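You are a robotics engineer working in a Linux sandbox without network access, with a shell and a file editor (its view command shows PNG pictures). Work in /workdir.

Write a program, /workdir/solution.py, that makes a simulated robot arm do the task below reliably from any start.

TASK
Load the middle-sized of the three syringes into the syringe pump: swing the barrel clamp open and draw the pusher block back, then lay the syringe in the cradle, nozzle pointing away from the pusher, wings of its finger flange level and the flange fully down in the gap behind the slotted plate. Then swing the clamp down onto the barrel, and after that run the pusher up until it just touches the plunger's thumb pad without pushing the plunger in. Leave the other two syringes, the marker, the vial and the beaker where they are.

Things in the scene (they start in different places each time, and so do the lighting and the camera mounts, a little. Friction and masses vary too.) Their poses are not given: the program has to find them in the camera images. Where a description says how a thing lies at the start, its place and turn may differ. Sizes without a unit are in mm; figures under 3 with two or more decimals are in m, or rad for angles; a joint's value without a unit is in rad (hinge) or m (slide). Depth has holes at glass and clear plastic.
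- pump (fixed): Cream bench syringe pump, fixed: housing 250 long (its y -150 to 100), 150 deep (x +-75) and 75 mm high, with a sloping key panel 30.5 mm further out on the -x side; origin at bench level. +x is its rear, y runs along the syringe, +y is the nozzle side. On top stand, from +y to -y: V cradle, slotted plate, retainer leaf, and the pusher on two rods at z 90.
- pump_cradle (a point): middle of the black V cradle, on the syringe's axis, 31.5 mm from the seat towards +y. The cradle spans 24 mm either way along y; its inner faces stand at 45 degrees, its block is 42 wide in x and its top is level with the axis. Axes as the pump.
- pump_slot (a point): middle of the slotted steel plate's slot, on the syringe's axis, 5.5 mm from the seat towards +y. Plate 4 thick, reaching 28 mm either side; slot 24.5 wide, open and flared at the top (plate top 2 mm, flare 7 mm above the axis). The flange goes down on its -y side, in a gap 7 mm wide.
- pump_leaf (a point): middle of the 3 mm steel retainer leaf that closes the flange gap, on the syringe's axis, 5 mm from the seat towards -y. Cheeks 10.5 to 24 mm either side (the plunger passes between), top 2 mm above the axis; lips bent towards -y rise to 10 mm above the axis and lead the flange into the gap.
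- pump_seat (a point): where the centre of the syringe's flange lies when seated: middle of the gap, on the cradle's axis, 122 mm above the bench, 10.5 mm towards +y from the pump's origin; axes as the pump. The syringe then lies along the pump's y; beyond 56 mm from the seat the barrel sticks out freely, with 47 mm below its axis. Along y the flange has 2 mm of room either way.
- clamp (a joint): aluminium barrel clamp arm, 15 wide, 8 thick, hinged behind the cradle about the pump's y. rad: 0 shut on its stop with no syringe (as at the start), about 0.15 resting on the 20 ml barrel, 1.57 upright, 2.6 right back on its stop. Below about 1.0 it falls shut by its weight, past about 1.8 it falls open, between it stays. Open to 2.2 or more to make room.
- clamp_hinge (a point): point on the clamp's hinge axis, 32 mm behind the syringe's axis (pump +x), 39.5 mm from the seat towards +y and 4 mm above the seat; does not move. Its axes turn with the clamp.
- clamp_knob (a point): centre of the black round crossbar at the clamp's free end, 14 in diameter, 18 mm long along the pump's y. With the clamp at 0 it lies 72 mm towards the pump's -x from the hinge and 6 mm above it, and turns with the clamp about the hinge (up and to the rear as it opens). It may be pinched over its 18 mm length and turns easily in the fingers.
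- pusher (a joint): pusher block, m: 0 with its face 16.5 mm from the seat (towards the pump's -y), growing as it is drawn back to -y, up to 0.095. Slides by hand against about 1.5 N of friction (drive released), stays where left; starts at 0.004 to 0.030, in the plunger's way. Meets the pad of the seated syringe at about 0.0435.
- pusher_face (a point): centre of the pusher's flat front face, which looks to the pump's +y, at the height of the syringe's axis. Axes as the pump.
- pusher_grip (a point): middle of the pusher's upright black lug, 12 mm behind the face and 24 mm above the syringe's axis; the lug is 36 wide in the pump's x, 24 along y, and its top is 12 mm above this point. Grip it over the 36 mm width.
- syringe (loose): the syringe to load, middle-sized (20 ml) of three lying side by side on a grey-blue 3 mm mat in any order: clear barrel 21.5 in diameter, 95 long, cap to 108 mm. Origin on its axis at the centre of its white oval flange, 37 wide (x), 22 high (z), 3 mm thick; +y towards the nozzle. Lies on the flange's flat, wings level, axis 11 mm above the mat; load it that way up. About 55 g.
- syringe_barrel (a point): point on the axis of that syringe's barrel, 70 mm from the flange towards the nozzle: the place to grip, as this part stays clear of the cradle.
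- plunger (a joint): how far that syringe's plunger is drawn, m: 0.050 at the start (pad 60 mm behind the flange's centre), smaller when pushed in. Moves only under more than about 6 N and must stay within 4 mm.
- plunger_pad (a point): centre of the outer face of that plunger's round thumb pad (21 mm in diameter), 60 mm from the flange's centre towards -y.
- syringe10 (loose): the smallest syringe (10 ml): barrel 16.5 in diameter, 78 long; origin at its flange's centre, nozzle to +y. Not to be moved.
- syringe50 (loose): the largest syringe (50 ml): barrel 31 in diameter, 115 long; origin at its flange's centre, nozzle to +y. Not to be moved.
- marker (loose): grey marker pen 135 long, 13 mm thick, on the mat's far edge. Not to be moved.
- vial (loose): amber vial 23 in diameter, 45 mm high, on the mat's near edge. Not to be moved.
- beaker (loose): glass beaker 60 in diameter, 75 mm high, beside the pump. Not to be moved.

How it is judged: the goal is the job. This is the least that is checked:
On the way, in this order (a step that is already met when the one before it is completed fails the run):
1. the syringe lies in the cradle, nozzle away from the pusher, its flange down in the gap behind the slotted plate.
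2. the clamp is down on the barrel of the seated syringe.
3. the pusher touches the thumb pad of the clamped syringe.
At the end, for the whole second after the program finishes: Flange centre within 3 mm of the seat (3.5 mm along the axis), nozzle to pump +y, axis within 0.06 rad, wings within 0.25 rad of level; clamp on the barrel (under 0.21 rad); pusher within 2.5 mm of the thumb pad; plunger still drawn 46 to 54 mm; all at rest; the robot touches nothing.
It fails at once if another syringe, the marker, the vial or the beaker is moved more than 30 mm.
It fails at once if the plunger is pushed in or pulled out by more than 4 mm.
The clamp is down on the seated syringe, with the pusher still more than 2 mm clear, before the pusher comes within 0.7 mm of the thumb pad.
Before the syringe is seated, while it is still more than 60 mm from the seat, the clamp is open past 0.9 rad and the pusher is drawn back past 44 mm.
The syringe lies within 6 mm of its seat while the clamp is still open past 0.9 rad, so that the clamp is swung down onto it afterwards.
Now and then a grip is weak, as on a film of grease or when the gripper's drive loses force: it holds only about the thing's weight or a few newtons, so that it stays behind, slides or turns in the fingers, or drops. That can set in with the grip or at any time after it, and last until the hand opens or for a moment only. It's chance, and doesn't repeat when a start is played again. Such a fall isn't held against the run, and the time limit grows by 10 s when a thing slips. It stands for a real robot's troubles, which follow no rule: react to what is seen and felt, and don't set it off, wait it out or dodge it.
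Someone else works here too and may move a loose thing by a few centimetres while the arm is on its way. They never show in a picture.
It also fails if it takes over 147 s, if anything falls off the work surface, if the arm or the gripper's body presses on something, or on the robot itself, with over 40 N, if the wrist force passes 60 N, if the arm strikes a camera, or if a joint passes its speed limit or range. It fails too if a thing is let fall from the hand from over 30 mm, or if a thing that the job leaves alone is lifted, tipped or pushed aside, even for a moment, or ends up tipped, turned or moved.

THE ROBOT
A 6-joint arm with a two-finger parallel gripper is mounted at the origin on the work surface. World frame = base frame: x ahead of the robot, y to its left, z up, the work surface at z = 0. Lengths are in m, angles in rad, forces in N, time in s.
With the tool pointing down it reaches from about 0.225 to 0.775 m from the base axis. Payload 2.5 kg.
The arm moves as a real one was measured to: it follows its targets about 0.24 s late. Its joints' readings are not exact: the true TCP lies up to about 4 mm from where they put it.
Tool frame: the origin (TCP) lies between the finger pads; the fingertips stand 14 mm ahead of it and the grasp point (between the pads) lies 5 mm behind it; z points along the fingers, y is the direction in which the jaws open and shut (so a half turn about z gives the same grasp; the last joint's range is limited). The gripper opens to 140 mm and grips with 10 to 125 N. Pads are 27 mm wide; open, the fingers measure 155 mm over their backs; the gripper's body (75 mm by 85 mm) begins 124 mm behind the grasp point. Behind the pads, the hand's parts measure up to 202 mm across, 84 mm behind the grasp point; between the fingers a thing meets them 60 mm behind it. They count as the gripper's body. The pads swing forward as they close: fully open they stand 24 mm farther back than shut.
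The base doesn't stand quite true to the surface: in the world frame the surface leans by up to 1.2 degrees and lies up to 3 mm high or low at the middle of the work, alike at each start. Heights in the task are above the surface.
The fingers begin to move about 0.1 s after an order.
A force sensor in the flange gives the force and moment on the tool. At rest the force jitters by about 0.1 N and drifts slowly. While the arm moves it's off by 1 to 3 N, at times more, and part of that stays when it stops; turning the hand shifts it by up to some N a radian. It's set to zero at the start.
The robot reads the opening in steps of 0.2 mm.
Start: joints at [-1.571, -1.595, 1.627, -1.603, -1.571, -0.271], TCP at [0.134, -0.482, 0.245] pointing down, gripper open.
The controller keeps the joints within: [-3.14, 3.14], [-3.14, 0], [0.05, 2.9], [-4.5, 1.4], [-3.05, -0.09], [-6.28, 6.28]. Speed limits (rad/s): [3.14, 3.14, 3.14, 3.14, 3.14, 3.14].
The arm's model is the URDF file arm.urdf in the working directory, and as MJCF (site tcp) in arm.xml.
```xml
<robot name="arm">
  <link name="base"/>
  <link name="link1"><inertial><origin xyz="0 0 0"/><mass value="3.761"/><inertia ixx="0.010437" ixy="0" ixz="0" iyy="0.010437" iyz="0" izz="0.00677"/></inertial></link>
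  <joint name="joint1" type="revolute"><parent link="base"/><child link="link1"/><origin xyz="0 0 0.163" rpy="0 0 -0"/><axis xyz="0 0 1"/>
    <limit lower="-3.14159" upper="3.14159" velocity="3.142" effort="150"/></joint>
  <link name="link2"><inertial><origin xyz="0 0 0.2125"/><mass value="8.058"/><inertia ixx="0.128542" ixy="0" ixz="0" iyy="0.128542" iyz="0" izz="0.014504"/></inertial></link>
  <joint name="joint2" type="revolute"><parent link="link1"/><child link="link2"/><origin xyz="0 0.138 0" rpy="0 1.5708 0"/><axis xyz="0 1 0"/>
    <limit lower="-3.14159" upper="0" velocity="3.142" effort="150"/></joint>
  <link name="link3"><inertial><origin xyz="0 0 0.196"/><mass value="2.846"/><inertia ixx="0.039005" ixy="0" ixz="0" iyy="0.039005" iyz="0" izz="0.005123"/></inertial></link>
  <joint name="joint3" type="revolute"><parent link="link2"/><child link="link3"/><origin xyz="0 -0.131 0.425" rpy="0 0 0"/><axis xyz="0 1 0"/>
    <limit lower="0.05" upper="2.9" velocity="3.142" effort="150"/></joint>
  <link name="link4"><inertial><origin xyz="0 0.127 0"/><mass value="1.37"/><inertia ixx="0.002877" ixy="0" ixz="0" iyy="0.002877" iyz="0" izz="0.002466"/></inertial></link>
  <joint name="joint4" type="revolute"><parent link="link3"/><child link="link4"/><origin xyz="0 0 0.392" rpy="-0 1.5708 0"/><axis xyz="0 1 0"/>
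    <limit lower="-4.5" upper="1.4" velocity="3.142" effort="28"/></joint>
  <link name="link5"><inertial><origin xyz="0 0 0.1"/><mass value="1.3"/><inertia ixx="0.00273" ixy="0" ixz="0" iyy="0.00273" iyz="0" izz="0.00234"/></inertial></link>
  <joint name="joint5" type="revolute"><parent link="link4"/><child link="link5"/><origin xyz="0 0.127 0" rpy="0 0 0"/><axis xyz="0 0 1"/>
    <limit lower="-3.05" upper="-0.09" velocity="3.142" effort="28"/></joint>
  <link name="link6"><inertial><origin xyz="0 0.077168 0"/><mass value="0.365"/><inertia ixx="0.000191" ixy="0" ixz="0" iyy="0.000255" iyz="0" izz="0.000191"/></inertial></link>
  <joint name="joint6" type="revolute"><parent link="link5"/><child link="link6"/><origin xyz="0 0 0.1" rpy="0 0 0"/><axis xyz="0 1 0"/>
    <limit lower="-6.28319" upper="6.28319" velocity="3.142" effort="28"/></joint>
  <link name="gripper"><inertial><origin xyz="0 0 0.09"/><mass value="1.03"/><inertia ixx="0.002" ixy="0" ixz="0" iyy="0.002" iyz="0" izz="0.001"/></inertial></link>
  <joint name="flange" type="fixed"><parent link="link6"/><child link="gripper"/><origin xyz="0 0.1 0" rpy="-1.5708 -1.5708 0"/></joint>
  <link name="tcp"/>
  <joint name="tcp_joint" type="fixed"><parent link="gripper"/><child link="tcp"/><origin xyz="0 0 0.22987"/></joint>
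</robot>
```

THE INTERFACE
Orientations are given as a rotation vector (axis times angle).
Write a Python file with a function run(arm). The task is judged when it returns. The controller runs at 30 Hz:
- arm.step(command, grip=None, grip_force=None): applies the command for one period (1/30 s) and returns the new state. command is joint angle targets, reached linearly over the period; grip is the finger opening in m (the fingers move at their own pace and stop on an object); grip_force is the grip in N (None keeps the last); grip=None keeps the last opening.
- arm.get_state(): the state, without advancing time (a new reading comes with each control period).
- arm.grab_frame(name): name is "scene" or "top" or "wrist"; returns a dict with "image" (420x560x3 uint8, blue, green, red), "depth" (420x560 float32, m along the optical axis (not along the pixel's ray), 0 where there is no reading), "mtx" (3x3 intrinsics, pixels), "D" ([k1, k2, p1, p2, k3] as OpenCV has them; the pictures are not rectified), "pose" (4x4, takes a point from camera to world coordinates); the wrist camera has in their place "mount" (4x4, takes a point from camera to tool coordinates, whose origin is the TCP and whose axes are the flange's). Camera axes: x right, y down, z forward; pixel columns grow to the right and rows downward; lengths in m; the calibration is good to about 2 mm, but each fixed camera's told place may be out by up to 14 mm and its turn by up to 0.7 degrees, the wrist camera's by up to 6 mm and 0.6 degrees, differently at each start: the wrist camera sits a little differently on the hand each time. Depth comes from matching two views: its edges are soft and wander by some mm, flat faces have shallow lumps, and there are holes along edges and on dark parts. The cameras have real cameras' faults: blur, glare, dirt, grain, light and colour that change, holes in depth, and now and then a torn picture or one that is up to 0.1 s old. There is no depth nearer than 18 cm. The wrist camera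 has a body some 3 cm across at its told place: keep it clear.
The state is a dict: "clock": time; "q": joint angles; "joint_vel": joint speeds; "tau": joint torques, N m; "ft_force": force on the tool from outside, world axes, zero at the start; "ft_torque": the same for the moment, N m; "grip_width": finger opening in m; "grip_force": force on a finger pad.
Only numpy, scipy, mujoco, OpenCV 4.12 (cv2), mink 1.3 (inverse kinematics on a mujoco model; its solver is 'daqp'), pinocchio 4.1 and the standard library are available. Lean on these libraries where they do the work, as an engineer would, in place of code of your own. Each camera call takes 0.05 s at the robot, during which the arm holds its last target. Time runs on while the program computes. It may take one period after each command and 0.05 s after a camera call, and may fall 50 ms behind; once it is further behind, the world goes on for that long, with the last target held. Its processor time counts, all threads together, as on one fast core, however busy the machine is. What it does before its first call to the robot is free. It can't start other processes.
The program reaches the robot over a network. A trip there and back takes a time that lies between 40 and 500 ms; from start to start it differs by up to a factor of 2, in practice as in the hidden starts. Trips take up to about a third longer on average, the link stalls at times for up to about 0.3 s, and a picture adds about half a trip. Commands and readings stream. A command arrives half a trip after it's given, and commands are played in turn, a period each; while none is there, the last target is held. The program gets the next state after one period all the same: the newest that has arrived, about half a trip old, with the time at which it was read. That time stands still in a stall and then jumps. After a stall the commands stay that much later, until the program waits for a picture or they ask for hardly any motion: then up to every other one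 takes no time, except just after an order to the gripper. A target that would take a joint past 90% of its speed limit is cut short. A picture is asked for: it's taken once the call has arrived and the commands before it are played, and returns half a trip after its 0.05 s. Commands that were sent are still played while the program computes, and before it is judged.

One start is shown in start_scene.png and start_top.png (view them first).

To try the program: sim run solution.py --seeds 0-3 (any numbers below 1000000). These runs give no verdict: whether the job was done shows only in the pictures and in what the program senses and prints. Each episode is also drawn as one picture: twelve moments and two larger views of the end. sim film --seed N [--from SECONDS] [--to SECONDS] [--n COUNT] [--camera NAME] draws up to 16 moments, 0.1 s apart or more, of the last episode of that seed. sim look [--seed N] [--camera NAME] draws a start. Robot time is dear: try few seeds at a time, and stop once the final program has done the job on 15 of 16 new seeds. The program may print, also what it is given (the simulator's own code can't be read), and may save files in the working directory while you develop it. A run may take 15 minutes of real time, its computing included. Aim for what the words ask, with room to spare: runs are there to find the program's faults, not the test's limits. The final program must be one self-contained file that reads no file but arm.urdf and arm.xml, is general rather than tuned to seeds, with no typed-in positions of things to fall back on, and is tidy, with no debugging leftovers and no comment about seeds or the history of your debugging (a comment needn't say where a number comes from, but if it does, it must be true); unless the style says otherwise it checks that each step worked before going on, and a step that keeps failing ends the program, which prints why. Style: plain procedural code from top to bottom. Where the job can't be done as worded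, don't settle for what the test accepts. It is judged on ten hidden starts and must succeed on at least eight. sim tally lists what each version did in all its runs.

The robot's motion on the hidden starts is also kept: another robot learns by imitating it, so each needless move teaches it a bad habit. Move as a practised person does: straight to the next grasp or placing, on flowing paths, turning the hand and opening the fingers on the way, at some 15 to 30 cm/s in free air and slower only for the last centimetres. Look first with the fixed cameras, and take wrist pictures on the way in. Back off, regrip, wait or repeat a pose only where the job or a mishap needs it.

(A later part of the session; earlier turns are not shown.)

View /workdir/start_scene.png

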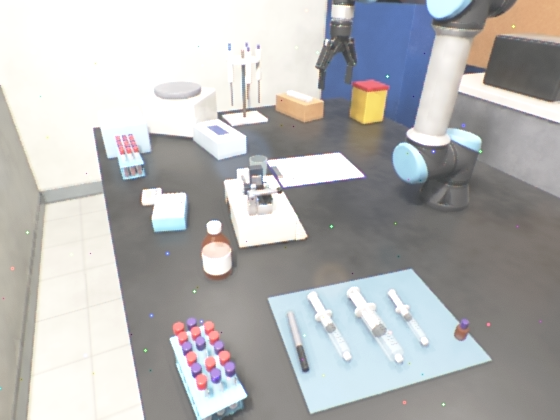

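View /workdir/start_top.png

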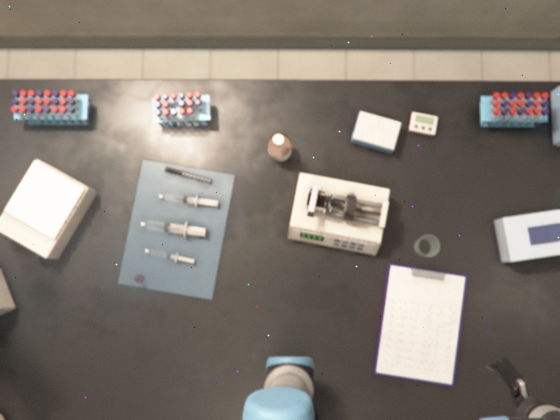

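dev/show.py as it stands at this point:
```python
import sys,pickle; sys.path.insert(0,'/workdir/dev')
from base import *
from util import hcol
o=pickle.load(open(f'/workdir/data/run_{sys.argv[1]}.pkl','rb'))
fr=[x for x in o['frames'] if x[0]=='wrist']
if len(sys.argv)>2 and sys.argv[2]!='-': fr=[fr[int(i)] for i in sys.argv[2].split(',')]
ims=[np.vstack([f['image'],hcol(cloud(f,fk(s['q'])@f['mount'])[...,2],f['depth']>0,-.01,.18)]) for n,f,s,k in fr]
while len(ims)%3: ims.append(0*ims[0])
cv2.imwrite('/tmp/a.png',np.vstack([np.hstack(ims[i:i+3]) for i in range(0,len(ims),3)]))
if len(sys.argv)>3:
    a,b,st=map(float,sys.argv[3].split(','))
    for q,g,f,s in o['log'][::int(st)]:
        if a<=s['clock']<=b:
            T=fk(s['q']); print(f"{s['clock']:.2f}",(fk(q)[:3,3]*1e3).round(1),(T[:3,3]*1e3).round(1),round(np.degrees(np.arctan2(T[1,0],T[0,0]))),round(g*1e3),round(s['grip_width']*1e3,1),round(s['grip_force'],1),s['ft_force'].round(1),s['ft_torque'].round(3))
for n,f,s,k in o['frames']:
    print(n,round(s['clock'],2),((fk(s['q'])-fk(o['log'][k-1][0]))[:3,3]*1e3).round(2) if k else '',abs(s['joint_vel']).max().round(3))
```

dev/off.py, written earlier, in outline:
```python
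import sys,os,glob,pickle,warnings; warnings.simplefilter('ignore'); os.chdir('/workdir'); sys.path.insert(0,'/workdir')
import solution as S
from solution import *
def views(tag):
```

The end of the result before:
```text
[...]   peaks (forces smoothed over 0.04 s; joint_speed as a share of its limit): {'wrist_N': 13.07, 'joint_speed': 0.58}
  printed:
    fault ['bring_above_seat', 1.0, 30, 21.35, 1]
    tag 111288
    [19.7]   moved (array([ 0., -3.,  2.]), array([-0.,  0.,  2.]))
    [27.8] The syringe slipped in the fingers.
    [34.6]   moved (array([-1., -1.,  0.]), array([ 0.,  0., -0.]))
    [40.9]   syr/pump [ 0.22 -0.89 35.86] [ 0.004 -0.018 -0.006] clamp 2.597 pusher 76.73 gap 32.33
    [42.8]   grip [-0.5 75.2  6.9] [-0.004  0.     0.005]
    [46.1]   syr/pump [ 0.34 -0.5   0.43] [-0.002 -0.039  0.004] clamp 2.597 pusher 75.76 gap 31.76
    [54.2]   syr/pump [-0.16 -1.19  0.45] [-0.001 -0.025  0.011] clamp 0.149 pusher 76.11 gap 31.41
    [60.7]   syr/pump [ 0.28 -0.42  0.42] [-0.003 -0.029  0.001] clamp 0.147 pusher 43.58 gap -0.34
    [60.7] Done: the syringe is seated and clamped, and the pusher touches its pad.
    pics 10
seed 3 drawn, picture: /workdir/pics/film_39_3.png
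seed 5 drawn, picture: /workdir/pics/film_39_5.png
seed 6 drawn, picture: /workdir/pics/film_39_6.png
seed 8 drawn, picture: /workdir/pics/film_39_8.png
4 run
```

```bash
cd /workdir; python3 dev/show.py 156607 2,3 | tail -3; cp /tmp/a.png /tmp/b.png; python3 dev/show.py 32218 2,3,4,5,6,7 | tail -16;  python3 dev/show.py 142720 - 21,26,3 | awk '{$2=$3=$4=""; print}' | head -52;python3 dev/show.py 32218 2,3,4,5,6,7 >/dev/null
```

View /tmp/b.png

View /tmp/a.png

```text
wrist 19.18 [ 0.   -0.06  0.04] 0.002
wrist 26.63 [ 0.   -0.02 -0.03] 0.001
wrist 29.82 [-0.   -0.    0.01] 0.002
top 0.59  0.003
wrist 5.22 [-0.01 -0.01  0.  ] 0.002
wrist 20.06 [0.   0.   0.01] 0.002
wrist 26.3 [-0.03  0.05 -0.05] 0.003
wrist 29.29 [ 0.   -0.01 -0.02] 0.002
top 30.46 [-0.  0. -0.] 0.003
wrist 32.75 [ 0.    0.01 -0.  ] 0.002
top 33.88 [ 0.  0. -0.] 0.002
wrist 37.19 [ 0.01 -0.02 -0.  ] 0.003
top 38.41 [ 0.   -0.    0.01] 0.001
wrist 42.27 [-0.  0.  0.] 0.002
wrist 48.1 [-0.04  0.03 -0.06] 0.002
wrist 53.32 [-0.01  0.   -0.01] 0.003
wrist 61.68 [-0.    0.01 -0.01] 0.002
wrist 68.15 [ 0.01  0.   -0.  ] 0.003
21.00    [587.3 157.1 31.6] -103 0 34.4 0.0 [ 0.6 -0.7 -0.5] [-0.046 -0.043 0.006]
21.02    [587.3 157.1 30.4] -103 0 34.4 0.0 [ 0.1 -0.8 -0.8] [-0.05 -0.041 0.01 ]
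21.12    [587.2 157.2 26.7] -103 0 34.4 0.0 [ 0.4 -0.9 -0.7] [-0.045 -0.031 0.008]
21.24    [587.2 157.2 24.4] -103 0 34.4 0.0 [-0. -1.1 0.1] [-0.057 -0.027 0.008]
21.37    [587.2 157.2 23.4] -103 0 34.4 0.0 [ 0.8 -1.3 -0.3] [-0.056 -0.04 0.011]
21.50    [587.2 157.2 23. ] -103 0 32.2 0.0 [ 0.8 -1.7 -0.2] [-0.052 -0.046 0.017]
21.60    [587.3 157.2 23. ] -103 0 19.9 22.5 [ 0.1 -1.7 1.7] [-0.091 0.07 0.009]
21.69    ] [587.3 157.2 23. ] -103 0 19.9 22.6 [ 0.2 -1.7 2.1] [-0.101 0.123 0.003]
21.79    [587.3 157.2 23. ] -103 0 19.9 22.6 [ 0.1 -1.8 2.4] [-0.104 0.152 0.004]
21.88    [587.3 157.2 23. ] -103 0 19.9 22.6 [ 0.4 -1.8 2.5] [-0.099 0.16 0.007]
22.00    [587.3 157.2 23. ] -103 0 19.9 22.6 [ 0.2 -2. 2.4] [-0.106 0.173 0.002]
22.10    ] [587.3 157.2 23. ] -103 0 19.9 22.6 [-0.1 -2. 2.6] [-0.11 0.179 -0.001]
22.20    [587.3 157.2 23. ] -103 0 19.9 22.6 [-0.2 -1.7 2.4] [-0.11 0.172 0.001]
22.25    [587.3 157.2 23. ] -103 0 19.9 22.6 [ 0.2 -1.6 2. ] [-0.106 0.162 -0. ]
22.30    [587.3 157.2 23. ] -103 0 19.9 22.5 [ 0.2 -2. 1.6] [-0.098 0.071 0.007]
22.48    [587. 157.2 24.9] -103 0 19.9 22.3 [-0.2 -1.3 -1.4] [-0.023 -0.043 0.007]
22.57    [587. 157.2 29.4] -103 0 19.9 22.3 [ 0.2 -0.9 -1.5] [-0.016 -0.046 0.01 ]
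22.67    [587.1 157.1 38.3] -103 0 19.9 22.3 [ 0.6 -1.1 -0.8] [ 0.001 -0.047 0.003]
22.81    [587. 155.3 57.7] -103 0 19.9 22.3 [ 0. -0.7 -1.9] [ 0.046 -0.048 -0.001]
22.88    [586.7 152.7 70.6] -103 0 19.9 22.3 [-0.2 -0.6 -2.1] [ 0.044 -0.062 0.007]
23.01    [585.6 145. 95.6] -102 0 19.9 22.3 [ 2. -1.8 -2.5] [ 0.024 -0.056 0.006]
23.08    [584.7 138.8 112. ] -102 0 19.9 22.3 [-0.8 -0.2 -2. ] [ 0.014 -0.051 0.008]
23.18    [583.2 129.3 134.4] -101 0 19.9 22.3 [ 1. -0.6 0.7] [ 0.029 -0.055 0.006]
23.29    [581. 116.5 156.7] -100 0 19.9 21.8 [ 1. -0.3 -1. ] [ 0.065 -0.053 0.004]
23.38    ] [578.4 102.5 171.2] -99 0 19.9 21.8 [ 1.3 -0.3 -0.6] [ 0.08 -0.057 -0.003]
23.48    [574.9 83.5 181.2] -98 0 19.9 21.8 [ 0.9 1. -1. ] [ 0.064 -0.053 0.006]
23.60    [570.2 57.5 187. ] -96 0 19.9 21.8 [ 1.4 -1.2 -1.3] [-0.045 -0.044 0.006]
23.70    [566.1 35. 189.1] -94 0 19.9 21.8 [ 0.2 -0.9 -0.9] [ 0.01 -0.043 -0.001]
23.80    [561.9 11.7 189.9] -93 0 19.9 21.8 [ 0.9 0.7 -2.1] [-0.033 -0.03 0.005]
23.90    [557.9 -10.8 189.5] -91 0 19.9 21.8 [ 1. -0.2 -0.3] [-0.145 -0.016 0.009]
24.00    [554.8 -28.7 188.1] -90 0 19.9 21.8 [ 0.8 -0.6 -1.5] [-0.102 -0.013 0.007]
24.10    [552.8 -42.7 185. ] -89 0 19.9 21.8 [ 0.4 -0. -0.8] [-0.079 -0.012 0.001]
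24.19    [551.7 -52.9 180.7] -89 0 19.9 21.8 [ 0.2 -0.5 -1. ] [-0.066 -0.012 -0.001]
24.27    [551.1 -59.6 176.7] -89 0 19.9 21.8 [ 0.6 0. -1.5] [-0.065 -0.029 0.01 ]
24.34    [550.8 -65. 172.9] -88 0 19.9 21.8 [ 0.3 -0.5 -2.3] [-0.063 -0.015 0. ]
25.55    [550.5 -76.1 164.1] -88 20 19.9 21.8 [-0. 0. -1.2] [-0.018 -0.029 -0. ]
25.62    [550.5 -76.1 164.1] -88 30 19.9 21.8 [ 0.2 0. -1.5] [-0.012 -0.029 -0. ]
25.72    [550.5 -76.1 164.1] -88 30 19.9 21.8 [ 0.4 -0.3 -1.2] [-0.007 -0.03 0.002]
25.86    ] [550.5 -76.1 164.1] -88 30 19.9 21.8 [ 0.2 -0.1 -1.3] [-0.007 -0.029 0.002]
25.95    [550.5 -76.1 164.1] -88 20 19.9 21.8 [ 0.1 0.3 -1.4] [-0.008 -0.024 -0.004]
top   
wrist    0. ] 0.003
wrist    0.02] 0.002
wrist    -0.05] 0.001
wrist    -0. ] 0.002
wrist    -0.01] 0.002
wrist    -0.01 0. ] 0.001
wrist    -0.04] 0.002
wrist    -0. ] 0.003
wrist    0. ] 0.003
wrist    -0.02] 0.002
```

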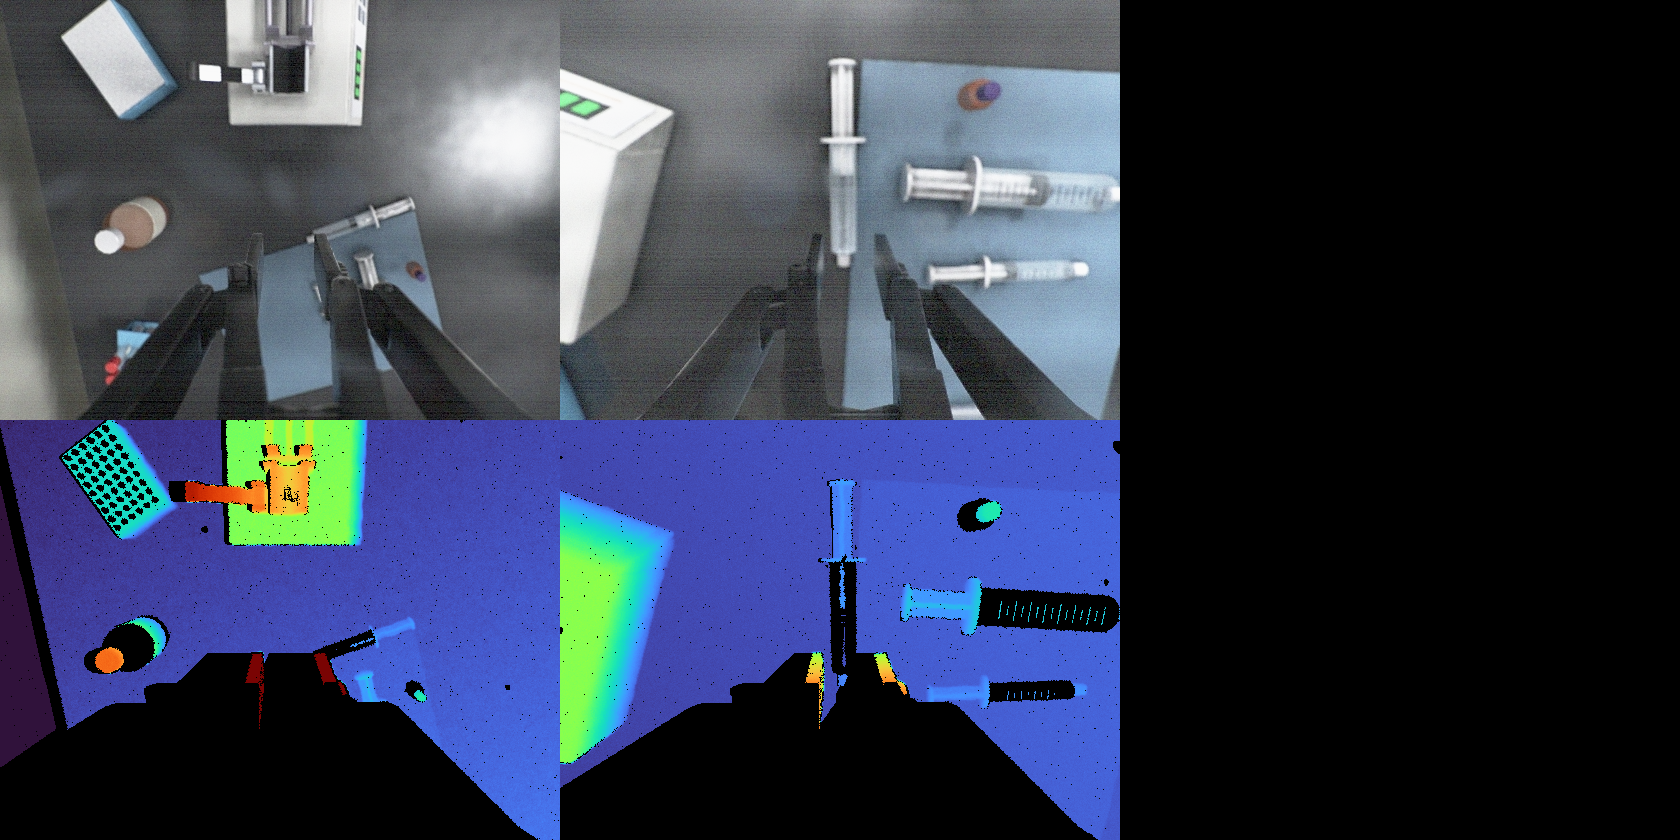

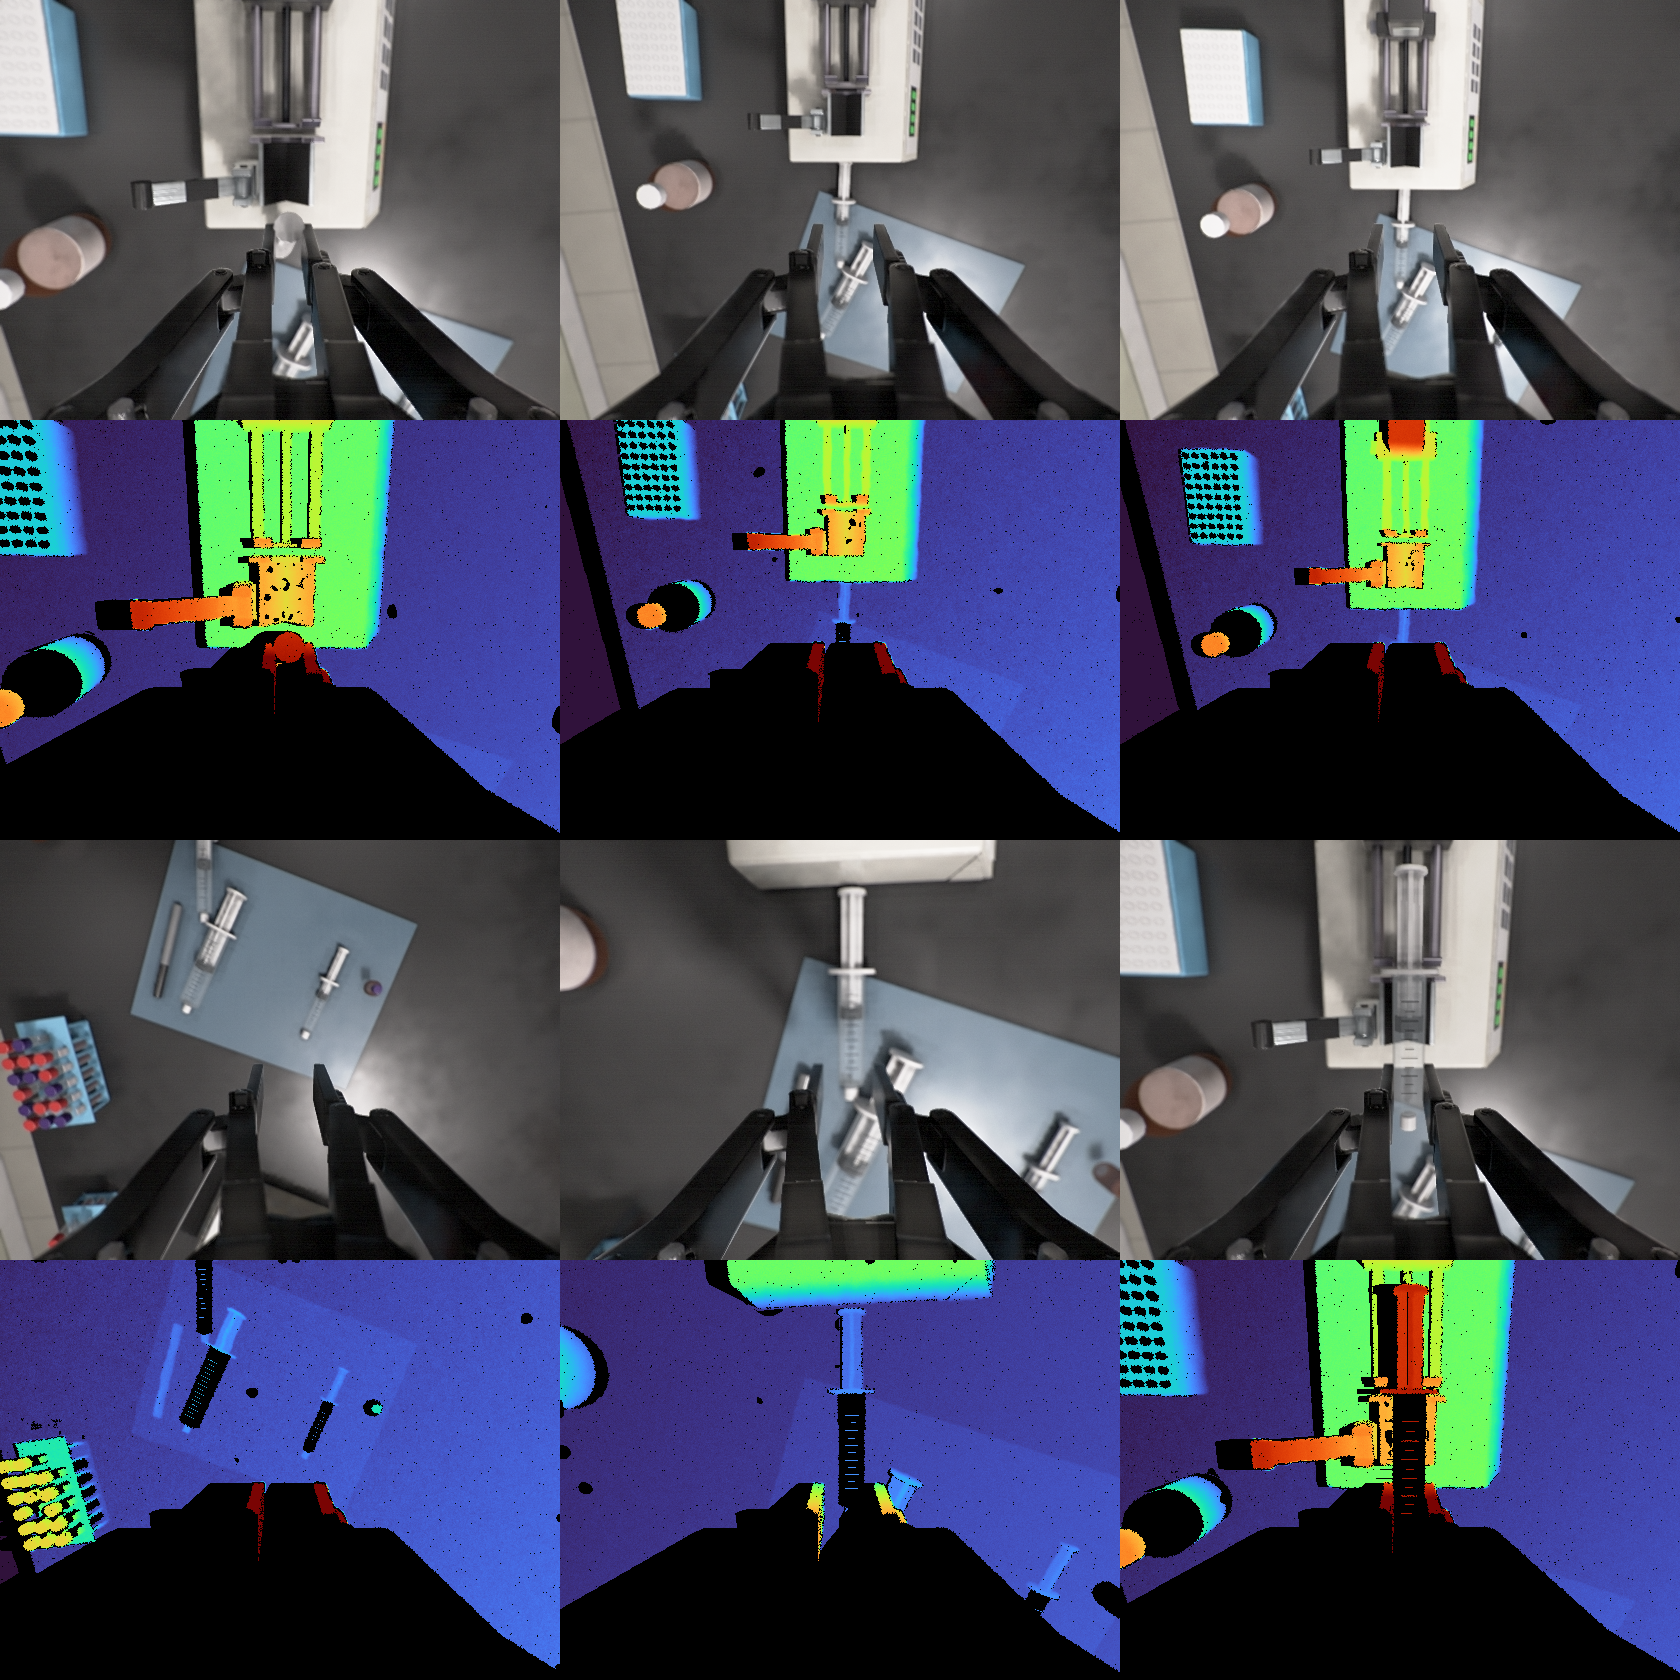

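```bash
cd /workdir/dev; cat > off3.py <<'E'
from off import *
def marks(v,S_):
    L=local_mm(v['points'],S_); L=L[inside(L,(-7,7),(15,81),(-12,14))]
    return len(L),np.histogram(L[:,2],[-12,0,4,7,8.5,10,11.5,14])[0], np.histogram(abs(L[L[:,2]>8.5,0]),[0,2,4,7])[0], round(abs(np.exp(2j*np.pi*L[L[:,2]>8.5,1]/6).sum()))
for tag in (104439,56350,32218,123638,111288,142720,156607):
    pump,V=views(tag)
    if tag==156607:
        v=V[3]; print('upside',marks(v,find_syringe(v,pump,v['tool'][:3,3],170))); continue
    v=V[-3]; pump=measure_pump(v,pump['pose']); print(tag,marks(v,seated_syringe(v,pump)))
E
python3 off3.py
```

```text
104439 (77, array([ 0,  0,  0,  0, 11, 59,  7]), array([37, 29, 11]), 76)
56350 (92, array([ 0,  0,  0,  0, 17, 60, 15]), array([43, 32, 17]), 90)
32218 (85, array([ 0,  0,  0,  0, 13, 60, 12]), array([41, 33, 11]), 83)
123638 (75, array([ 0,  0,  0,  0, 17, 51,  7]), array([39, 24, 12]), 74)
111288 (82, array([ 0,  0,  0,  0, 19, 56,  7]), array([39, 28, 15]), 81)
142720 (89, array([ 0,  0,  0,  0, 18, 59, 12]), array([39, 38, 12]), 88)
upside (162, array([35,  9, 35, 32, 43,  8,  0]), array([41, 10,  0]), 7)
```

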